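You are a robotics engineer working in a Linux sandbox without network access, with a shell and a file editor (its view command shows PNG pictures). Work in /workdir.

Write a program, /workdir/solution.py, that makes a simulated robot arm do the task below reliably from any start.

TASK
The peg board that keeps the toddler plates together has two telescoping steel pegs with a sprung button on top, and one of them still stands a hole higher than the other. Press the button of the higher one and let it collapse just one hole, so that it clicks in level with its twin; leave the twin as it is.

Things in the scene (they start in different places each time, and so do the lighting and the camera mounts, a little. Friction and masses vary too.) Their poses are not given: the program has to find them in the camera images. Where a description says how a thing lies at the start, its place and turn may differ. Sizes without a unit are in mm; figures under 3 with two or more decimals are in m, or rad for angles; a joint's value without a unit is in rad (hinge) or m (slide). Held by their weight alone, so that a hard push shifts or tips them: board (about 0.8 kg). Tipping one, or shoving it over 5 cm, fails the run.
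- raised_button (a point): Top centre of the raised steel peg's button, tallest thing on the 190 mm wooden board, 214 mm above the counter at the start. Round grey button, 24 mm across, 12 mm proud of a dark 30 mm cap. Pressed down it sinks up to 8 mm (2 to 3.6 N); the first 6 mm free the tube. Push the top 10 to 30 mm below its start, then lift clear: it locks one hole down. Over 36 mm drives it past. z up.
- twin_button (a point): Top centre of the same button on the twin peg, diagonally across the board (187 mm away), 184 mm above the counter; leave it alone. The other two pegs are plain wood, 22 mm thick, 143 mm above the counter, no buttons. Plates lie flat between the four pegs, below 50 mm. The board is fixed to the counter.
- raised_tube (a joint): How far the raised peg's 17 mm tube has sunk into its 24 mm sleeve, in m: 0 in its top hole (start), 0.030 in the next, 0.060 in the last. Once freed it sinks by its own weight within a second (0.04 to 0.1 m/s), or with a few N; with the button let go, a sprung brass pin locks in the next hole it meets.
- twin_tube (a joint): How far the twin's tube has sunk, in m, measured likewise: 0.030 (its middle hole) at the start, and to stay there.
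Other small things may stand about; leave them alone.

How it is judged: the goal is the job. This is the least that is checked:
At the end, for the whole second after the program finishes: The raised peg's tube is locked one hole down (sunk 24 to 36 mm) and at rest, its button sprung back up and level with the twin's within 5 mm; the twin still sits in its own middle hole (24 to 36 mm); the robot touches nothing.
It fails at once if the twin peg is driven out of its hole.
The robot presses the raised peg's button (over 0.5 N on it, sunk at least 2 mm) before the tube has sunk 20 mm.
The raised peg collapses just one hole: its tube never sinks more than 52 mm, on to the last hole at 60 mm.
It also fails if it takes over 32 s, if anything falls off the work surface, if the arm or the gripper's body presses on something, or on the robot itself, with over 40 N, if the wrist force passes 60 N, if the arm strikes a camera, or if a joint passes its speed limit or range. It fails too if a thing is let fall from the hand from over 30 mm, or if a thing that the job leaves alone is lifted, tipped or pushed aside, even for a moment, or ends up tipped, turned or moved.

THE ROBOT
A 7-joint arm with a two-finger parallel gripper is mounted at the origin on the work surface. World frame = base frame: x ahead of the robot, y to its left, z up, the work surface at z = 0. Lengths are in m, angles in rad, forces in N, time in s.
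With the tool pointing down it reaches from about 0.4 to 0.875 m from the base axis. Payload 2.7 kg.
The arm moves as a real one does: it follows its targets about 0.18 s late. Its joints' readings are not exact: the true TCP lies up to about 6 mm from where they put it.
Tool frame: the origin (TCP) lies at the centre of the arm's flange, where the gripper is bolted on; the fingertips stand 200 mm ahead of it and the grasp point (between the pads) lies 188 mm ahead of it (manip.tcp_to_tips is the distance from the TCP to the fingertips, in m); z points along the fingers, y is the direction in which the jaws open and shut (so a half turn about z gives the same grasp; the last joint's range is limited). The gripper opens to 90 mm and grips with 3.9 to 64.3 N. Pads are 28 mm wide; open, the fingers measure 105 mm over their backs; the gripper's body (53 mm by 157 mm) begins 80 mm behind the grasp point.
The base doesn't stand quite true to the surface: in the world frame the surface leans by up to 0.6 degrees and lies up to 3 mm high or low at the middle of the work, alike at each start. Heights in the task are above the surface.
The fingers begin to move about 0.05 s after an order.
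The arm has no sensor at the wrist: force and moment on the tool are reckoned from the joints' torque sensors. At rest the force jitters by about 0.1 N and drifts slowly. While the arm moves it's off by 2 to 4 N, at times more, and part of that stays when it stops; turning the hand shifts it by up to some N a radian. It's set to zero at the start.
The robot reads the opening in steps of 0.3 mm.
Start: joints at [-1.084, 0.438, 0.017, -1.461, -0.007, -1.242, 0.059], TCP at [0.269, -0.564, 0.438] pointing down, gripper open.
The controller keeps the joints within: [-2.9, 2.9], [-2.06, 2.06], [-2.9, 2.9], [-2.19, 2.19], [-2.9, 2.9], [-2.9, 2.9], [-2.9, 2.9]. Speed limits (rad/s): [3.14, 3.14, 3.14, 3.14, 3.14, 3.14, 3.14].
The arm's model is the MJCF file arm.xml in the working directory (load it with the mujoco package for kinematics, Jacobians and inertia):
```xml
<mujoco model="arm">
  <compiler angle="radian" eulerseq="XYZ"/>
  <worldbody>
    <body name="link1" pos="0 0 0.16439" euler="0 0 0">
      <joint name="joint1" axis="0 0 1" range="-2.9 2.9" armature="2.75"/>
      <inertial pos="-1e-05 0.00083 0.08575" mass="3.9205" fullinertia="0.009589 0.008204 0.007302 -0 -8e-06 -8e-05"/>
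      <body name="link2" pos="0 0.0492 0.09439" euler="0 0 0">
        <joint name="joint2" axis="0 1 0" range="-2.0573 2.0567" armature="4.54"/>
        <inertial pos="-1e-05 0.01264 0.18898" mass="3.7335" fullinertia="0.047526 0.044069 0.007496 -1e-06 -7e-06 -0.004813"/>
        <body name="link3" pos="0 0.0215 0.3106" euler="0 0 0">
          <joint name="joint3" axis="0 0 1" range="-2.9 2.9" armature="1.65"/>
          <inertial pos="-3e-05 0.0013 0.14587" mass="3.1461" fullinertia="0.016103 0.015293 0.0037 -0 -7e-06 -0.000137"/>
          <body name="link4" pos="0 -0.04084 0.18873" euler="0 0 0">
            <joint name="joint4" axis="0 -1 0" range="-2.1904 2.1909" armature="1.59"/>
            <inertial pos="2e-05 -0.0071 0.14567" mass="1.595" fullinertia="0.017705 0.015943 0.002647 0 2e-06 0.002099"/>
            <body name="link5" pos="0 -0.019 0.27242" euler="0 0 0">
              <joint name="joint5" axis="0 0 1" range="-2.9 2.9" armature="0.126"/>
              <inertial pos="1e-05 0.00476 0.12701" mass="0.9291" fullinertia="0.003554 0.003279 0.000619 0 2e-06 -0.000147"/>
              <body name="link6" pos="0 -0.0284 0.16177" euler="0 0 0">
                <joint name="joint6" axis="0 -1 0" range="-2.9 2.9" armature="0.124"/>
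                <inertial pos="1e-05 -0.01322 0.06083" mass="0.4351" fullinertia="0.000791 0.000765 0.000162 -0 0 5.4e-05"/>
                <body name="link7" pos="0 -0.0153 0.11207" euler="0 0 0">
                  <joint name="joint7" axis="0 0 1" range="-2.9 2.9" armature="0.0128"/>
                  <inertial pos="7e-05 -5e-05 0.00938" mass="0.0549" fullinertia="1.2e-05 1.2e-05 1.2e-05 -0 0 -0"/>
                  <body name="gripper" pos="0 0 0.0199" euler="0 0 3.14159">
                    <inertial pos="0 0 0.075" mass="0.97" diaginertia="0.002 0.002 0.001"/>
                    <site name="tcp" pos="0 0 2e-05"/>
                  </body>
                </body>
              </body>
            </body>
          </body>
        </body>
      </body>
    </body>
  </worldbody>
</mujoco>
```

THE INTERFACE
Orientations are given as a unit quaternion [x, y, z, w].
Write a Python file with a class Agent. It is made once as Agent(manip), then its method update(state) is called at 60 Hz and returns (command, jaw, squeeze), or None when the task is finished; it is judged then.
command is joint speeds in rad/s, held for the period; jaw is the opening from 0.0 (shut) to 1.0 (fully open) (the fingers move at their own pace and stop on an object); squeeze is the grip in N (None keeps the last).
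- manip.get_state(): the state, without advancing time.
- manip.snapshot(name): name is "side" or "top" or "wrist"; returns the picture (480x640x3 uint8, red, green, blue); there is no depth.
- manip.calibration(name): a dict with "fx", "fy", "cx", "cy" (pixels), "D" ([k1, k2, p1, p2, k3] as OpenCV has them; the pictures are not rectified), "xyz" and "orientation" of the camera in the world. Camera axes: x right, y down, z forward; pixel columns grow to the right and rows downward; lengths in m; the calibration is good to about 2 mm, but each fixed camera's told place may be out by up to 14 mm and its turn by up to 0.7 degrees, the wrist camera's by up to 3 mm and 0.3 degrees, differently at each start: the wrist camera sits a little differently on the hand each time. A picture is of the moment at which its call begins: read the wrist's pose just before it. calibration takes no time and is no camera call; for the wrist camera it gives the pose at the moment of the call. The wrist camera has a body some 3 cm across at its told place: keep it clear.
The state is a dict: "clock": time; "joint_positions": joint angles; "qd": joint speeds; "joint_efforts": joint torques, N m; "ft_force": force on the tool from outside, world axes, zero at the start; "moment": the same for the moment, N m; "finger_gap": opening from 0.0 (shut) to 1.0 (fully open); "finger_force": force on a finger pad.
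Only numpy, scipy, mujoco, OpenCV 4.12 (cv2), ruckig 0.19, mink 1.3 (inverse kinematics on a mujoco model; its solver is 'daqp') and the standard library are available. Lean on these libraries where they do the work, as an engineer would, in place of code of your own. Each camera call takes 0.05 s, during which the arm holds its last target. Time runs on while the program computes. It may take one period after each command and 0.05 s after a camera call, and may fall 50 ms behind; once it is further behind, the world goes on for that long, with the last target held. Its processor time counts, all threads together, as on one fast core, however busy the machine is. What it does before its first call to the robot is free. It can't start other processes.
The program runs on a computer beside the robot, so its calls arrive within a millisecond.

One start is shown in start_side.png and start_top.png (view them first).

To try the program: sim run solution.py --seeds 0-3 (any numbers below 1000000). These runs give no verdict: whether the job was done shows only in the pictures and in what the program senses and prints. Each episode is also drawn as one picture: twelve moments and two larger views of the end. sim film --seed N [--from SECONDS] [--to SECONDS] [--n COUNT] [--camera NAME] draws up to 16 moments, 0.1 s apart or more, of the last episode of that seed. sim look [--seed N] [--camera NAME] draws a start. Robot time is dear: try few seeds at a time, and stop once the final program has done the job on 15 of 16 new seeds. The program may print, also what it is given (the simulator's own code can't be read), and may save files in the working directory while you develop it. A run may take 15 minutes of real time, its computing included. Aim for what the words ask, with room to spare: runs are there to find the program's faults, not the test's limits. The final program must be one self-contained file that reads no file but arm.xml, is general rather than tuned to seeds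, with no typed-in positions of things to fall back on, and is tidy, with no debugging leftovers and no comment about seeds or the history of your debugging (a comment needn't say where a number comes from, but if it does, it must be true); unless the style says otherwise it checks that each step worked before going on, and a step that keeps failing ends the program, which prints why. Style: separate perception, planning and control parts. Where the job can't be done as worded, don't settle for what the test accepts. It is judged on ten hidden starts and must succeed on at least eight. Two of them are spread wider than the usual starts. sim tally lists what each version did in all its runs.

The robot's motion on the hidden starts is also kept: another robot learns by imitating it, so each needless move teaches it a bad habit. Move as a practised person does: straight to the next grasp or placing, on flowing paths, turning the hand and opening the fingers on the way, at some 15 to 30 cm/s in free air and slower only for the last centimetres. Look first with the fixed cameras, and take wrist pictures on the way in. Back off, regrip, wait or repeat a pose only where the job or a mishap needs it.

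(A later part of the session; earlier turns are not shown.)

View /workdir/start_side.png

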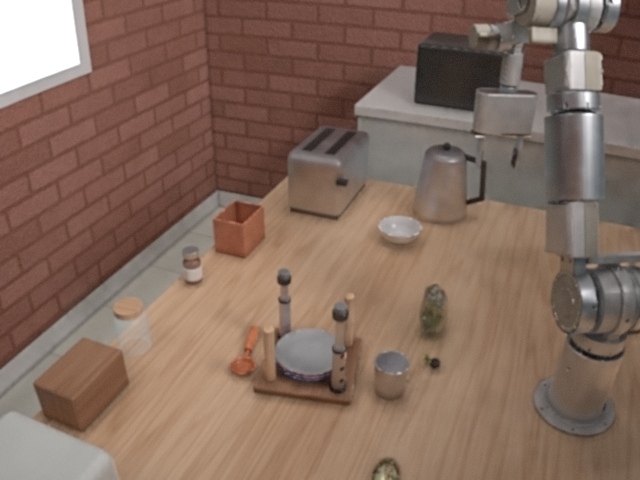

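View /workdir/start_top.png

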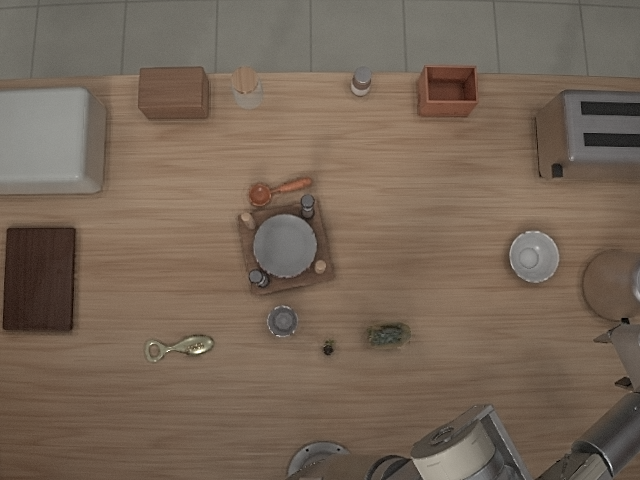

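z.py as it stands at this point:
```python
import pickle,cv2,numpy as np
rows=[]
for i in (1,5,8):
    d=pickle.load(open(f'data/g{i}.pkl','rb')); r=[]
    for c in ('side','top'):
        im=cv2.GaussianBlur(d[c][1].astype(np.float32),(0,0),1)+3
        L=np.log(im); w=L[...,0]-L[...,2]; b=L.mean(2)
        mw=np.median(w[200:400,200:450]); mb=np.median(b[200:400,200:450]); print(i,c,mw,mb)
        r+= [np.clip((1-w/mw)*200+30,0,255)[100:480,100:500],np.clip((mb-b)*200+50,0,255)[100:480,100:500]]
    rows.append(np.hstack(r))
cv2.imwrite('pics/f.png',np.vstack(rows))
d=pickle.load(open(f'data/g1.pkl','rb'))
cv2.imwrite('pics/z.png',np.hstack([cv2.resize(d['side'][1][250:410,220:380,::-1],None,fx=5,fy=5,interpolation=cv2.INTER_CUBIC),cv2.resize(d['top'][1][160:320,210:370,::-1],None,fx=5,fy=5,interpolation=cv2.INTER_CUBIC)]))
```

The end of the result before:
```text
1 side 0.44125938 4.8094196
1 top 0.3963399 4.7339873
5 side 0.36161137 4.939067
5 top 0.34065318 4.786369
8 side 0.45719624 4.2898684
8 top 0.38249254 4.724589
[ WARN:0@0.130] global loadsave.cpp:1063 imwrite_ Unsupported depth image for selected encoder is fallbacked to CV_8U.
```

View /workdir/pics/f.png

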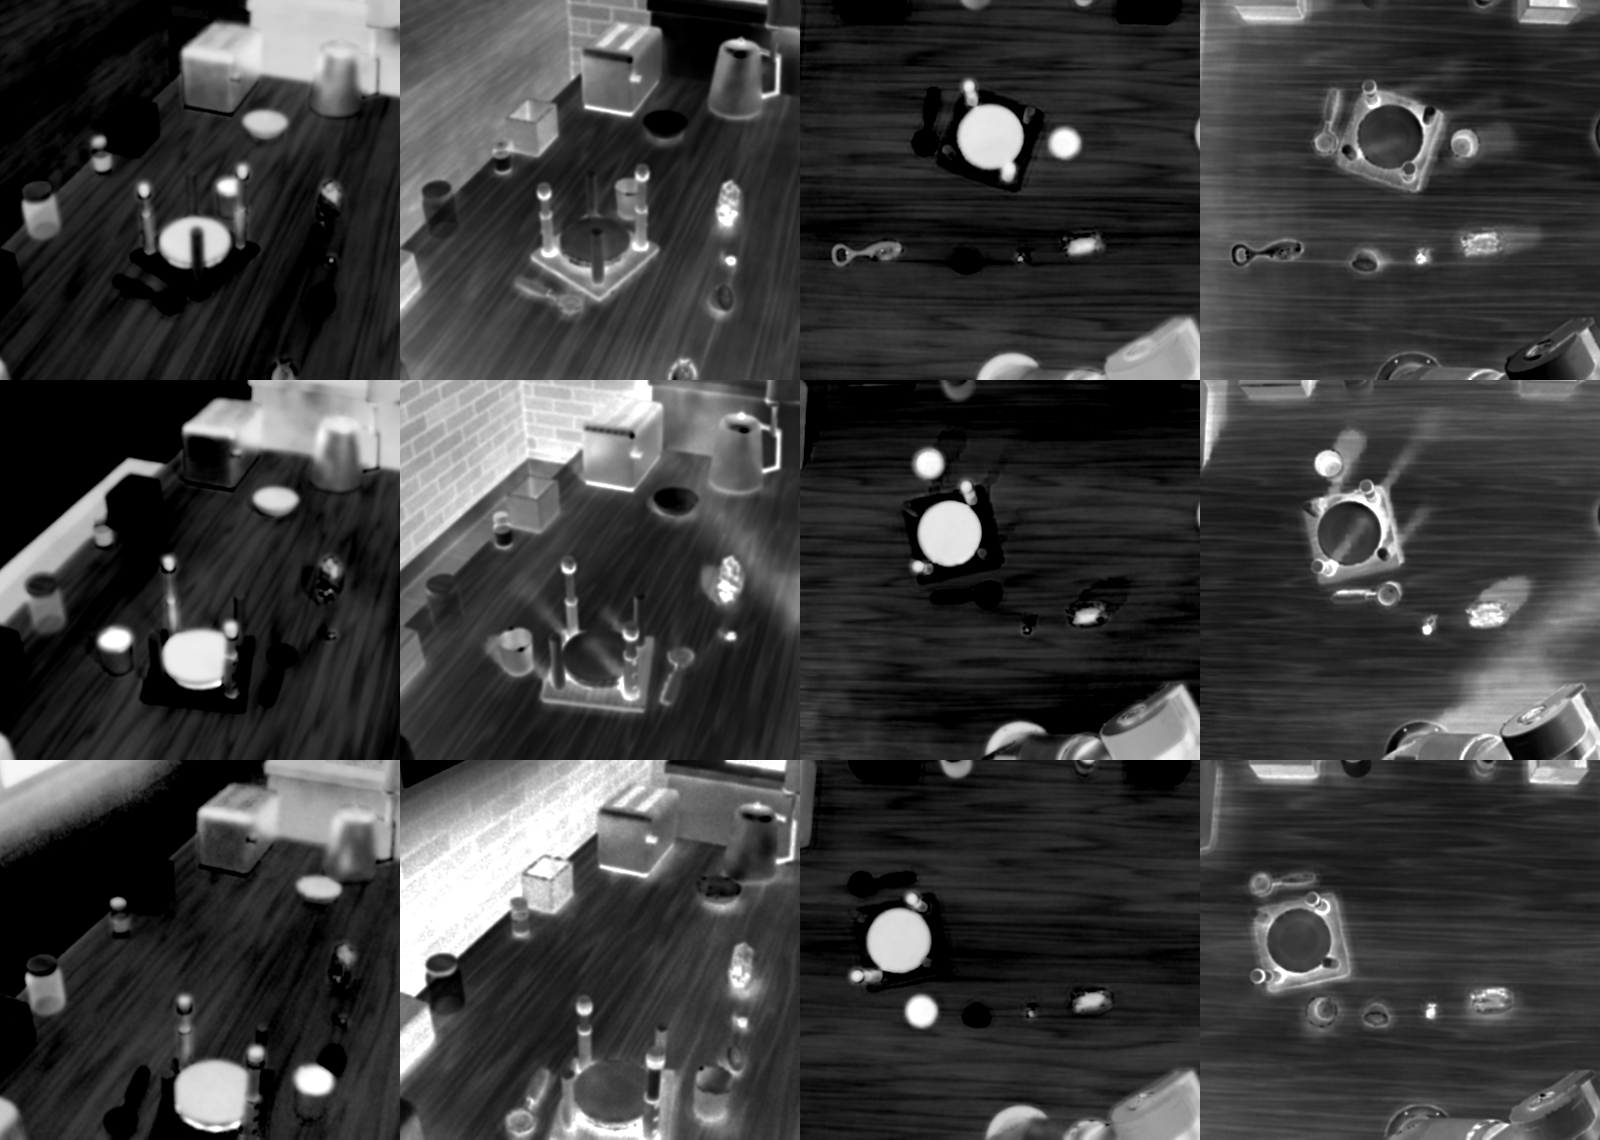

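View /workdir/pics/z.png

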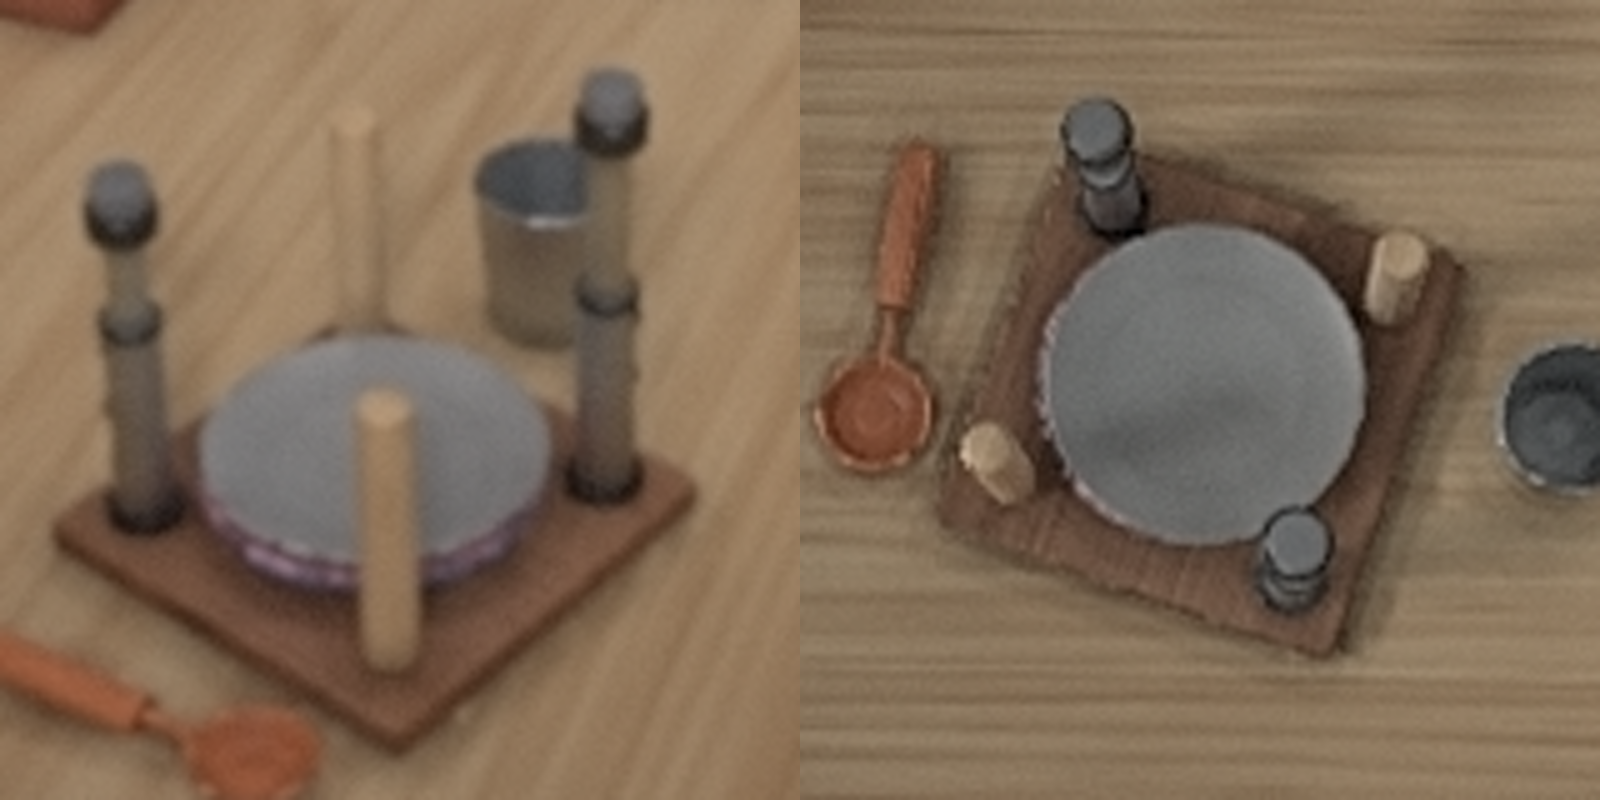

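```bash
cd /workdir; cat > perc.py <<'E'
import cv2
import numpy as np
from scipy.ndimage import map_coordinates
from scipy.spatial.transform import Rotation

RAISED_HEIGHT = 0.214
TWIN_HEIGHT = 0.184
WOOD_PEG_HEIGHT = 0.143
PEG_SPACING = 0.187
BOARD_SIDE = 0.190
BOARD_HEIGHT = 0.012
PLATE_RADIUS = 0.070
PLATE_HEIGHT = 0.040
BUTTON_RADIUS = 0.012
CAP_RADIUS = 0.015
BUTTON_PROUD = 0.012
UP = np.array([0.0, 0.0, 1.0])

def ring(radius, count):
    angle = np.linspace(0, 2 * np.pi, count, endpoint=False)
    return radius * np.stack([np.cos(angle), np.sin(angle), 0 * angle], -1)

def grid(*axes):
    return np.stack(np.meshgrid(*axes, indexing="ij"), -1).reshape(-1, len(axes))

def sample(image, pixels):
    return map_coordinates(image, [pixels[..., 1], pixels[..., 0]], order=1, mode="nearest")

class View:
    """One picture, the camera that took it, and its colours relative to the counter's."""

    def __init__(self, calibration, picture):
        self.origin = np.asarray(calibration["xyz"], float)
        self.axes = Rotation.from_quat(calibration["orientation"]).as_matrix()
        self.focal = np.array([calibration["fx"], calibration["fy"]])
        self.centre = np.array([calibration["cx"], calibration["cy"]])
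        self.distortion = np.asarray(calibration["D"], float)
        self.picture = picture

    def project(self, points):
        local = (points - self.origin) @ self.axes
        x, y = local[..., 0] / local[..., 2], local[..., 1] / local[..., 2]
        k1, k2, p1, p2, k3 = self.distortion
        r2 = np.minimum(x * x + y * y, 1.5)
        radial = 1 + r2 * (k1 + r2 * (k2 + r2 * k3))
        u = x * radial + 2 * p1 * x * y + p2 * (r2 + 2 * x * x)
        v = y * radial + 2 * p2 * x * y + p1 * (r2 + 2 * y * y)
        return np.stack([u, v], -1) * self.focal + self.centre

    def grey_and_dark(self):
        logs = np.log(cv2.GaussianBlur(self.picture.astype(np.float32), (0, 0), 1.0) + 3)
        warmth = logs[..., 0] - logs[..., 2]
        light = logs @ np.full(3, 1 / 3, np.float32)
        counter = np.s_[200:400:4, 160:480:4]
        grey = 1 - warmth / max(np.median(warmth[counter]), 0.15)
        dark = (np.median(light[counter]) - light) / 0.6
        return np.clip(grey, -0.3, 1), np.clip(dark, -0.3, 1)

def plate_candidates(top, grey, dark, count=3):
    step = 0.004
    xs, ys = np.arange(0.2, 1.0, step), np.arange(-0.6, 0.6, step)
    points = grid(xs, ys, [PLATE_HEIGHT])
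    pixels = top.project(points).reshape(len(xs), len(ys), 2)
    grey, dark = sample(grey, pixels), sample(dark, pixels)
    radius = step * np.hypot(*np.mgrid[-24:25, -24:25])
    disc = (radius < PLATE_RADIUS).astype(np.float32)
    rim = ((radius > PLATE_RADIUS) & (radius < BOARD_SIDE / 2)).astype(np.float32)
    disc, rim = disc / disc.sum(), rim / rim.sum()
    score = cv2.filter2D(grey, -1, disc - rim) + 0.5 * cv2.filter2D(dark, -1, rim)
    peaks = np.flatnonzero(score == cv2.dilate(score, np.ones((25, 25))))
    peaks = peaks[np.argsort(-score.flat[peaks])[:count]]
    return points[peaks] * [1, 1, 0]

def board_points(poses, local):
    """World positions (pose, point, 3) of board-frame points for poses (x, y, yaw)."""
    cos, sin = np.cos(poses[:, 2:]), np.sin(poses[:, 2:])
    x, y, z = np.asarray(local, float).reshape(-1, 3).T
    return np.stack([poses[:, :1] + cos * x - sin * y, poses[:, 1:2] + sin * x + cos * y, z + 0 * cos], -1)

RAISED = np.array([PEG_SPACING / 2, 0, RAISED_HEIGHT])
TWIN = np.array([-PEG_SPACING / 2, 0, TWIN_HEIGHT])
WOOD = np.array([[0, PEG_SPACING / 2, WOOD_PEG_HEIGHT], [0, -PEG_SPACING / 2, WOOD_PEG_HEIGHT]])

def board_outline(half_side):
    corners = ring(half_side * np.sqrt(2), 4) + BOARD_HEIGHT * UP
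    share = np.linspace(0, 1, 6, endpoint=False)[:, None, None]
    return corners * share + np.roll(corners, 1, 0) * (1 - share)

def top_score(top, grey, dark, poses):
    def mean(image, local):
        return sample(image, top.project(board_points(poses, local))).mean(1)
    buttons = np.array([RAISED, TWIN])[:, None]
    plate = PLATE_HEIGHT * UP
    return (mean(grey, plate + ring(PLATE_RADIUS - 0.005, 16)) - mean(grey, plate + ring(PLATE_RADIUS + 0.005, 16))
            + mean(dark, board_outline(BOARD_SIDE / 2 - 0.005)) - mean(dark, board_outline(BOARD_SIDE / 2 + 0.007))
            + mean(grey, buttons + ring(0.007, 5)) + 0.5 * mean(dark, buttons + ring(0.0135, 8))
            - 0.5 * mean(grey + dark, WOOD[:, None] + ring(0.005, 3)))

def fit_from_above(top, grey, dark, centre):
    poses = grid([centre[0]], [centre[1]], np.radians(np.arange(0, 360, 3)))
    best = poses[np.argmax(top_score(top, grey, dark, poses))]
    shift = np.linspace(-0.004, 0.004, 5)
    fits = []
    for turn in (0, np.pi):
        poses = best + grid(shift, shift, turn + np.radians(np.arange(-6, 7, 1.5)))
        score = top_score(top, grey, dark, poses)
        fits.append((score.max(), poses[score.argmax()]))
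    return fits

def side_score(side, heads, grey, pose):
    shifts = grid(*[np.arange(-30, 31, 1.5)] * 2)[:, None]
    def mean(image, local):
        return sample(image, side.project(board_points(pose[None], local)) + shifts).mean(1)
    plate = PLATE_HEIGHT * UP
    score = (2 * mean(heads, np.array([RAISED, TWIN]) - BUTTON_PROUD * UP)
             + 0.5 * mean(grey, plate + ring(PLATE_RADIUS - 0.008, 12)))
    return score.max(), shifts[score.argmax(), 0]

def head_map(grey, dark):
    both = grey + dark
    return cv2.GaussianBlur(both, (0, 0), 3) - cv2.GaussianBlur(both, (0, 0), 10)
E
cat > t1.py <<'E'
from perc import *
import pickle,time,glob
ims=[]
for i in range(12):
    d=pickle.load(open(f'data/g{i}.pkl','rb')); t=time.process_time()
    top,side=View(*d['top']),View(*d['side'])
    g,k=top.grey_and_dark(); gs,ks=side.grey_and_dark(); h=head_map(gs,ks)
    F=[fit_from_above(top,g,k,c) for c in plate_candidates(top,g,k)]
    sc=[max(f[0][0],f[1][0]) for f in F]; f=F[np.argmax(sc)]
    S=[side_score(side,h,gs,p) for _,p in f]
    j=np.argmax([s[0] for s in S]); p=f[j][1]
    print(i,np.round(sc,2),'top',round(f[j][0],2),round(f[1-j][0],2),'side',round(S[j][0],2),round(S[1-j][0],2),S[j][1],board_points(p[None],RAISED).round(3).ravel(),round(time.process_time()-t,3))
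    for v,sh in((top,0),(side,S[j][1])):
        im=v.picture[...,::-1].copy()
        for P,col in((RAISED,(0,0,255)),(TWIN,(0,255,0)),(WOOD,(255,0,0)),(board_outline(.095),(0,255,255))):
            for u in v.project(board_points(p[None],P))[0]+sh: cv2.circle(im,tuple(np.round(u).astype(int)),1,col,-1)
        c=v.project(np.array([p[0],p[1],.1])); ims.append(cv2.resize(cv2.getRectSubPix(im,(180,180),tuple(c)),(300,300)))
cv2.imwrite('pics/z.png',np.vstack([np.hstack(ims[i:i+6]) for i in range(0,24,6)]))
E
python3 t1.py
```

View /workdir/pics/z.png

```text
0 [2.32 0.8  0.6 ] top 2.32 2.23 side 1.96 1.12 [0. 9.] [ 0.469 -0.131  0.214] 0.087
1 [2.5  0.46 0.49] top 2.5 2.26 side 2.12 1.01 [ 1.5 -1.5] [0.459 0.032 0.214] 0.086
2 [2.43 0.77 0.61] top 2.43 2.11 side 1.9 1.17 [-4.5 -1.5] [ 0.604 -0.082  0.214] 0.078
3 [2.32 0.78 0.59] top 2.32 2.29 side 1.83 1.46 [-3.  3.] [ 0.619 -0.176  0.214] 0.063
4 [2.09 0.83 0.6 ] top 2.07 2.09 side 1.71 1.1 [-4.5  3. ] [ 0.553 -0.15   0.214] 0.07
5 [2.54 0.76 0.68] top 2.51 2.54 side 2.01 1.26 [-3.   4.5] [0.578 0.107 0.214] 0.078
6 [2.4  0.54 0.51] top 2.4 2.34 side 2.04 1.11 [-3.  0.] [ 0.644 -0.078  0.214] 0.075
7 [2.43 0.73 0.64] top 2.43 2.32 side 1.76 1.09 [-6.   4.5] [ 0.703 -0.018  0.214] 0.067
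8 [2.31 0.8  0.31] top 2.31 2.24 side 1.8 0.92 [ 4.5 -1.5] [0.36  0.325 0.214] 0.085
9 [2.1  0.76 0.68] top 2.1 1.9 side 1.49 0.79 [ 1.5 13.5] [ 0.436 -0.077  0.214] 0.064
10 [2.12 0.8  0.61] top 2.12 2.1 side 1.58 0.79 [-7.5  6. ] [ 0.641 -0.112  0.214] 0.051
11 [2.48 0.83 0.62] top 2.48 2.32 side 1.59 0.98 [-16.5  -4.5] [ 0.557 -0.143  0.214] 0.056
```

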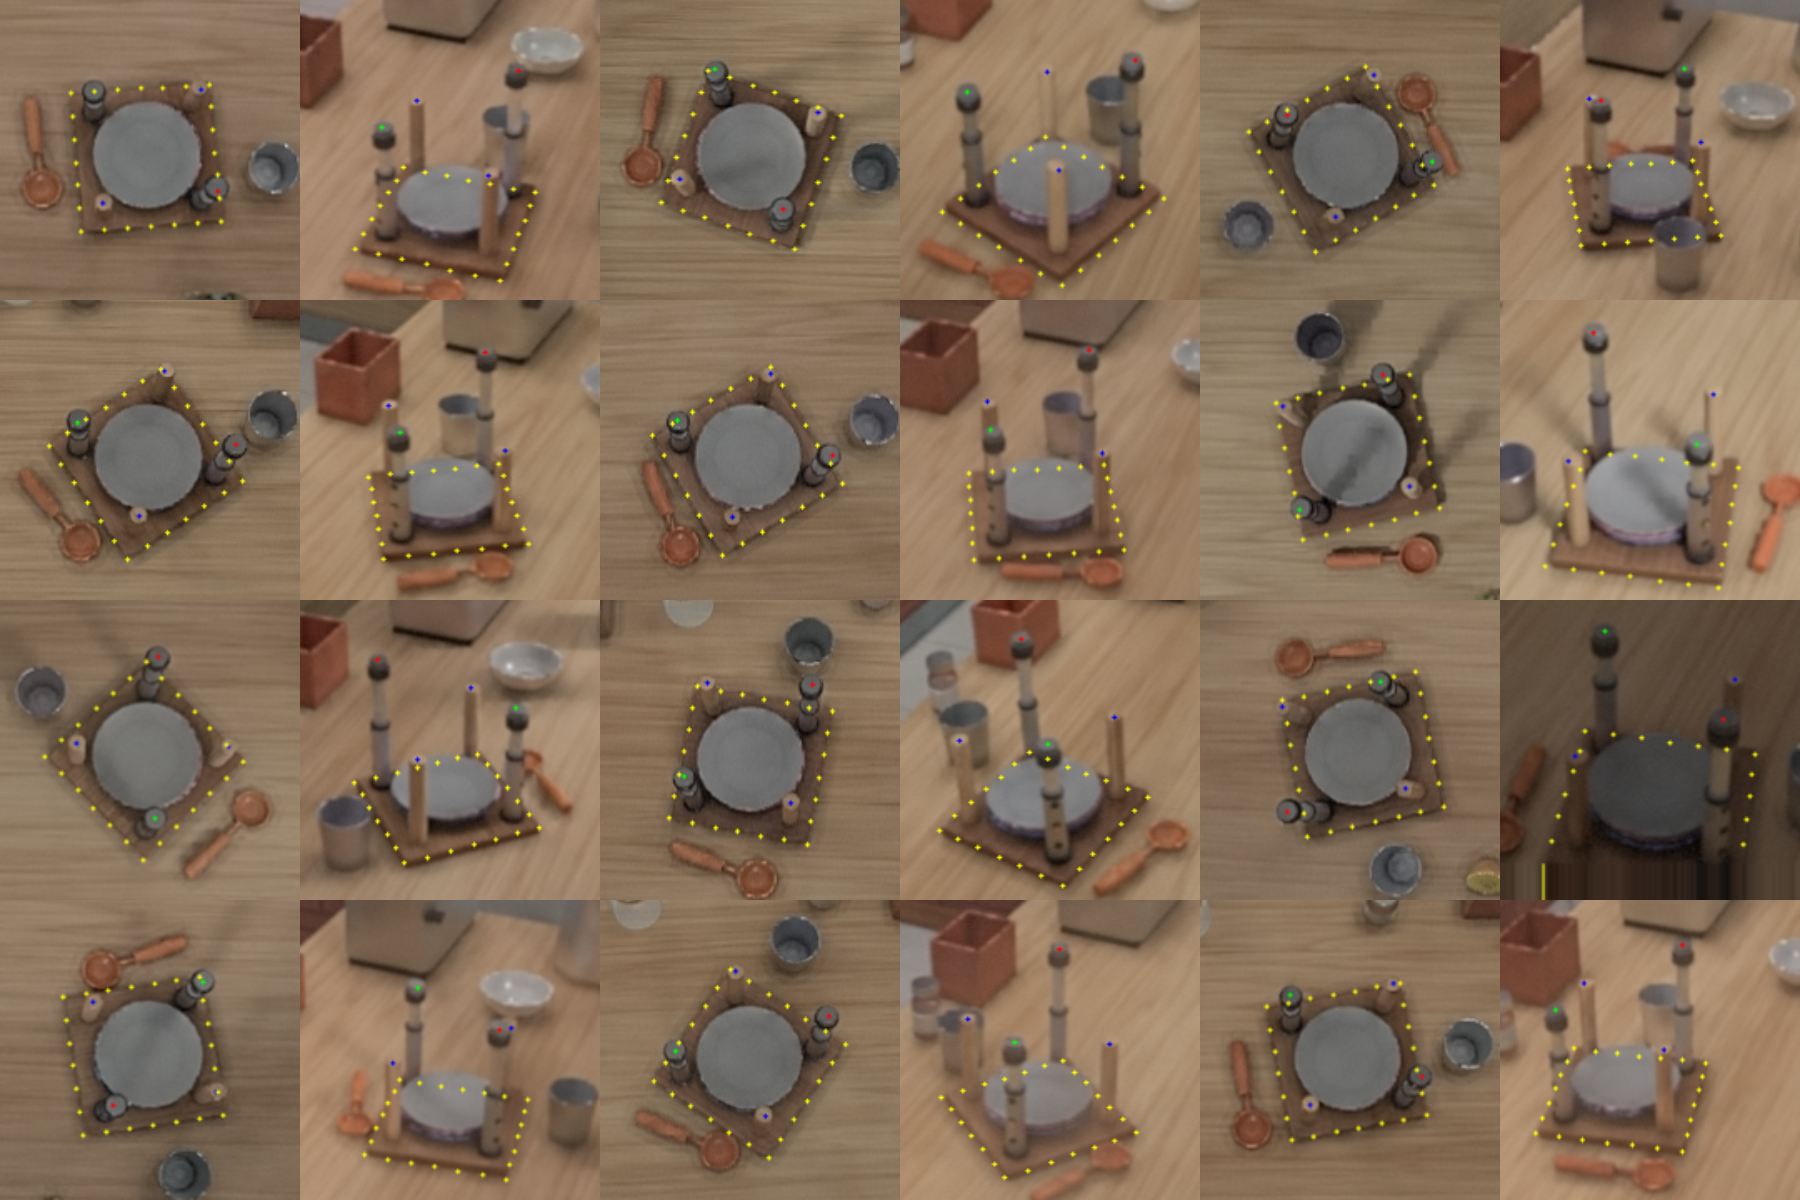

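```bash
cd /workdir; cat > ctl.py <<'E'
import mink, mujoco, ruckig
from scipy.interpolate import BPoly, CubicSpline
PERIOD=1/60
class Arm:
    def __init__(self, tcp_to_tips, joints):
        spec = mujoco.MjSpec.from_file("arm.xml")
        spec.body("gripper").add_site(name="tips", pos=[0, 0, tcp_to_tips])
        model = spec.compile()
        self.target = mink.Configuration(model, np.array(joints))
        self.measured = mink.Configuration(model, np.array(joints))
        self.hand = mink.FrameTask("tips", "site", position_cost=1.0, orientation_cost=0.1)
        self.posture = mink.PostureTask(model, cost=[0, 0, 0.003, 0, 0.003, 0, 0])
        self.posture.set_target(np.array(joints))
        self.limits = [mink.ConfigurationLimit(model, min_distance_from_limits=0.05),
                       mink.VelocityLimit(model, {model.joint(i).name: 1.5 for i in range(model.njnt)})]
        start = self.target.get_transform_frame_to_world("tips", "site")
        self.start=start.translation(); self.start_turn=start.rotation()
    def tips(self, joints):
        self.measured.update(np.array(joints))
        return self.measured.get_transform_frame_to_world("tips", "site")
    def speeds_to(self, point):
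        swing = np.arctan2(point[1], point[0]) - np.arctan2(self.start[1], self.start[0])
        turn = mink.SO3.from_z_radians(swing) @ self.start_turn
        self.hand.set_target(mink.SE3.from_rotation_and_translation(turn, point))
        speeds = mink.solve_ik(self.target, [self.hand, self.posture], PERIOD, "daqp", damping=1e-4, limits=self.limits)
        self.target.integrate_inplace(speeds, PERIOD)
        return speeds
E
cat perc.py ctl.py > fly.py; cat >> fly.py <<'E'
import pickle,glob
class Agent:
    def __init__(s,m):
        s.m=m; s.g=s.run(); s.log=[]; s.pics=[]
    def update(s,st):
        s.st=st
        return next(s.g,None)
    def snap(s):
        st=s.m.get_state(); c=s.m.calibration('wrist'); im=s.m.snapshot('wrist')
        s.pics.append((c,im,s.arm.tips(st['joint_positions']).as_matrix(),st['clock']))
    def run(s):
        m=s.m; arm=s.arm=Arm(m.tcp_to_tips,s.st['joint_positions'])
        top,side=[View(m.calibration(c),m.snapshot(c)) for c in('top','side')]
        g,k=top.grey_and_dark(); gs,ks=side.grey_and_dark(); h=head_map(gs,ks)
        F=[fit_from_above(top,g,k,c) for c in plate_candidates(top,g,k)]
        f=max(F,key=lambda f:f[0][0]); p=max(f,key=lambda x:side_score(side,h,gs,x[1])[0])[1]
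        B=board_points(p[None],RAISED)[0,0]
        a=arm.start; end=B+0.03*UP
        c=BPoly(np.array([a,a+(end-a)*.3+0.06*UP,end+.13*UP,end+0.10*UP,end])[:,None],[0,1])(np.linspace(0,1,200))
        L=np.r_[0,np.cumsum(np.linalg.norm(np.diff(c,axis=0),axis=1))]; sp=CubicSpline(L,c)
        otg=ruckig.Ruckig(1,PERIOD); i=ruckig.InputParameter(1); o=ruckig.OutputParameter(1)
        i.current_position=[0];i.target_position=[L[-1]];i.max_velocity=[.28];i.max_acceleration=[.4];i.max_jerk=[2]
        marks=[.17,.11,.06,.03]; done=0
        while done<40:
            done+= otg.update(i,o)!=ruckig.Result.Working; o.pass_to_input(i)
            P=sp(o.new_position[0])
            if marks and L[-1]-o.new_position[0]<marks[0]-.02: marks.pop(0); s.snap()
            s.log.append((s.st['clock'],*P,*arm.tips(s.st['joint_positions']).translation(),*s.st['ft_force'],s.st['finger_gap']))
            yield arm.speeds_to(P),0.0,10
        s.snap()
        pickle.dump(dict(B=B,pose=p,log=np.array(s.log),pics=s.pics),open('data/f%d.pkl'%len(glob.glob('data/f*.pkl')),'wb'))
E
sim run fly.py --seeds 0-1; sim run fly.py --seeds 8-8; cat > z.py <<'E'
from perc import *
import pickle
np.set_printoptions(precision=4,suppress=True,linewidth=150)
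rows=[]
for i in range(3):
    d=pickle.load(open(f'data/f{i}.pkl','rb')); r=[]
    for c,im,T,t in d['pics']:
        v=View(c,im); im=im[...,::-1].copy()
        print(t,(v.origin-T[:3,3])@T[:3,:3],Rotation.from_matrix(T[:3,:3].T@v.axes).as_rotvec(),T[:3,3]-d['B'])
        for P,col in ((d['B'],(0,0,255)),(T[:3,3],(0,255,0))): cv2.circle(im,tuple(np.round(v.project(P)).astype(int)),2,col,-1)
        r.append(im)
    rows.append(np.hstack([r[0],r[2],r[4]]))
print(d['log'][::12])
cv2.imwrite('pics/z.png',np.vstack(rows))
E
python3 z.py
```

View /workdir/pics/z.png

```text
seed 0: ran (5.18 s)
  peaks (forces smoothed over 0.04 s; joint_speed as a share of its limit): {'wrist_N': 1.19, 'joint_speed': 0.17}
seed 1: ran (5.68 s)
  peaks (forces smoothed over 0.04 s; joint_speed as a share of its limit): {'wrist_N': 1.27, 'joint_speed': 0.19}
seed 0 drawn, picture: /workdir/pics/film_14_0.png
seed 1 drawn, picture: /workdir/pics/film_14_1.png
2 run
seed 8: ran (6.62 s)
  peaks (forces smoothed over 0.04 s; joint_speed as a share of its limit): {'wrist_N': 0.91, 'joint_speed': 0.24}
seed 8 drawn, picture: /workdir/pics/film_15_8.png
1 run
1.9833 [ 0.0764 -0.0209 -0.18  ] [-0.2041 -0.2046  1.5614] [-0.0567 -0.1239  0.1162]
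2.25 [ 0.0764 -0.0209 -0.18  ] [-0.2041 -0.2046  1.5614] [-0.0308 -0.0664  0.1195]
2.5167 [ 0.0764 -0.0209 -0.18  ] [-0.2041 -0.2046  1.5614] [-0.0094 -0.0156  0.1067]
2.8 [ 0.0764 -0.0209 -0.18  ] [-0.2041 -0.2046  1.5614] [-0.0006  0.0018  0.066 ]
3.8333 [ 0.0764 -0.0209 -0.18  ] [-0.2041 -0.2046  1.5614] [ 0.0001 -0.0001  0.0306]
2.4833 [ 0.0764 -0.0209 -0.18  ] [-0.2041 -0.2046  1.5614] [-0.0445 -0.135   0.1164]
2.75 [ 0.0764 -0.0209 -0.18  ] [-0.2041 -0.2046  1.5614] [-0.0276 -0.0742  0.1186]
3.0167 [ 0.0764 -0.0209 -0.18  ] [-0.2041 -0.2046  1.5614] [-0.0091 -0.0192  0.1038]
3.3 [ 0.0764 -0.0209 -0.18  ] [-0.2041 -0.2046  1.5614] [-0.0013  0.0014  0.0657]
4.3333 [ 0.0764 -0.0209 -0.18  ] [-0.2041 -0.2046  1.5614] [-0.0001 -0.0006  0.0304]
3.4167 [ 0.0764 -0.0209 -0.18  ] [-0.2041 -0.2046  1.5614] [-0.0187 -0.1476  0.1195]
3.6833 [ 0.0764 -0.0209 -0.18  ] [-0.2041 -0.2046  1.5614] [-0.0138 -0.0832  0.116 ]
3.95 [ 0.0764 -0.0209 -0.18  ] [-0.2041 -0.2046  1.5614] [-0.0082 -0.0287  0.0998]
4.2333 [ 0.0764 -0.0209 -0.18  ] [-0.2041 -0.2045  1.5614] [-0.0006 -0.0007  0.0668]
5.2667 [ 0.0764 -0.0209 -0.18  ] [-0.2041 -0.2046  1.5614] [ 0.     -0.0003  0.0303]
[[ 0.      0.2693 -0.5635  0.2376  0.2693 -0.5635  0.2376  0.      0.      0.      1.0011]
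 [ 0.3     0.2697 -0.5603  0.2384  0.2693 -0.5635  0.2376  0.1901  0.056  -0.0935  0.8533]
 [ 0.5     0.2714 -0.5434  0.2422  0.2689 -0.56    0.2402  1.4653 -0.3929 -2.4612  0.5879]
 [ 0.7     0.2747 -0.511   0.249   0.271  -0.541   0.2439  2.0717 -1.0222 -0.9484  0.3225]
 [ 0.9     0.2796 -0.4633  0.2583  0.2742 -0.5077  0.2512  0.2427 -0.8686 -1.2219  0.0537]
 [ 1.1     0.2852 -0.4087  0.2681  0.2775 -0.4612  0.2608  0.3491 -0.5552 -1.1528  0.0067]
 [ 1.3     0.2908 -0.3537  0.2773  0.2837 -0.4077  0.2706  1.929   0.1192 -1.1603  0.0067]
 [ 1.5     0.2964 -0.2987  0.2859  0.2906 -0.3547  0.2798  1.0442 -0.3348 -0.9397  0.0067]
 [ 1.7     0.3021 -0.2435  0.294   0.2967 -0.2995  0.2883  2.6738  1.2814 -0.3438  0.0067]
 [ 1.9     0.3077 -0.1883  0.3016  0.3028 -0.2443  0.2962  1.1725 -1.4264 -0.1651  0.0067]
 [ 2.1     0.3134 -0.1331  0.3087  0.3089 -0.189   0.3036  1.7317 -1.5122 -2.0026  0.0067]
 [ 2.3     0.3191 -0.0777  0.3152  0.315  -0.1337  0.3106  2.9601 -1.1321 -0.2309  0.0067]
 [ 2.5     0.3247 -0.0223  0.321   0.3211 -0.0784  0.3169  3.4161 -0.0514 -0.5334  0.0067]
 [ 2.7     0.3304  0.0331  0.326   0.325  -0.0231  0.3205  4.0906 -0.366   0.3205  0.0067]
 [ 2.9     0.3361  0.0887  0.3299  0.3292  0.0318  0.3262  3.6387 -0.6166 -1.3365  0.0067]
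 [ 3.1     0.3418  0.1444  0.3323  0.3348  0.0881  0.3306  4.2056  0.3729  0.1504  0.0067]
 [ 3.3     0.3475  0.2001  0.3321  0.3396  0.1442  0.3331  6.1691  0.5926 -1.3057  0.0067]
 [ 3.55    0.3532  0.2555  0.3269  0.3437  0.2125  0.3325  4.9701  1.0761 -0.5771  0.0067]
 [ 3.8     0.3582  0.3046  0.3088  0.3493  0.2687  0.3249  6.8064  2.0417  0.4618  0.0067]
 [ 4.05    0.3601  0.3233  0.2754  0.3533  0.3105  0.3012  4.3319  3.4186 -0.2857  0.0067]
 [ 4.3     0.3603  0.3248  0.2521  0.3603  0.3249  0.2714  7.2102  3.3035  1.7958  0.0067]
 [ 4.5     0.3603  0.3249  0.2443  0.3608  0.3248  0.2533  6.5421  2.122   0.3648  0.0067]
 [ 4.7     0.3603  0.3249  0.244   0.3615  0.3243  0.2463  5.2004  4.0063  2.0575  0.0067]
 [ 4.9     0.3603  0.3249  0.244   0.3611  0.3246  0.2451  6.1593  3.5424  1.1179  0.0067]
 [ 5.1     0.3603  0.3249  0.244   0.3606  0.3246  0.2445  6.1037  3.3238  1.929   0.0067]]
```

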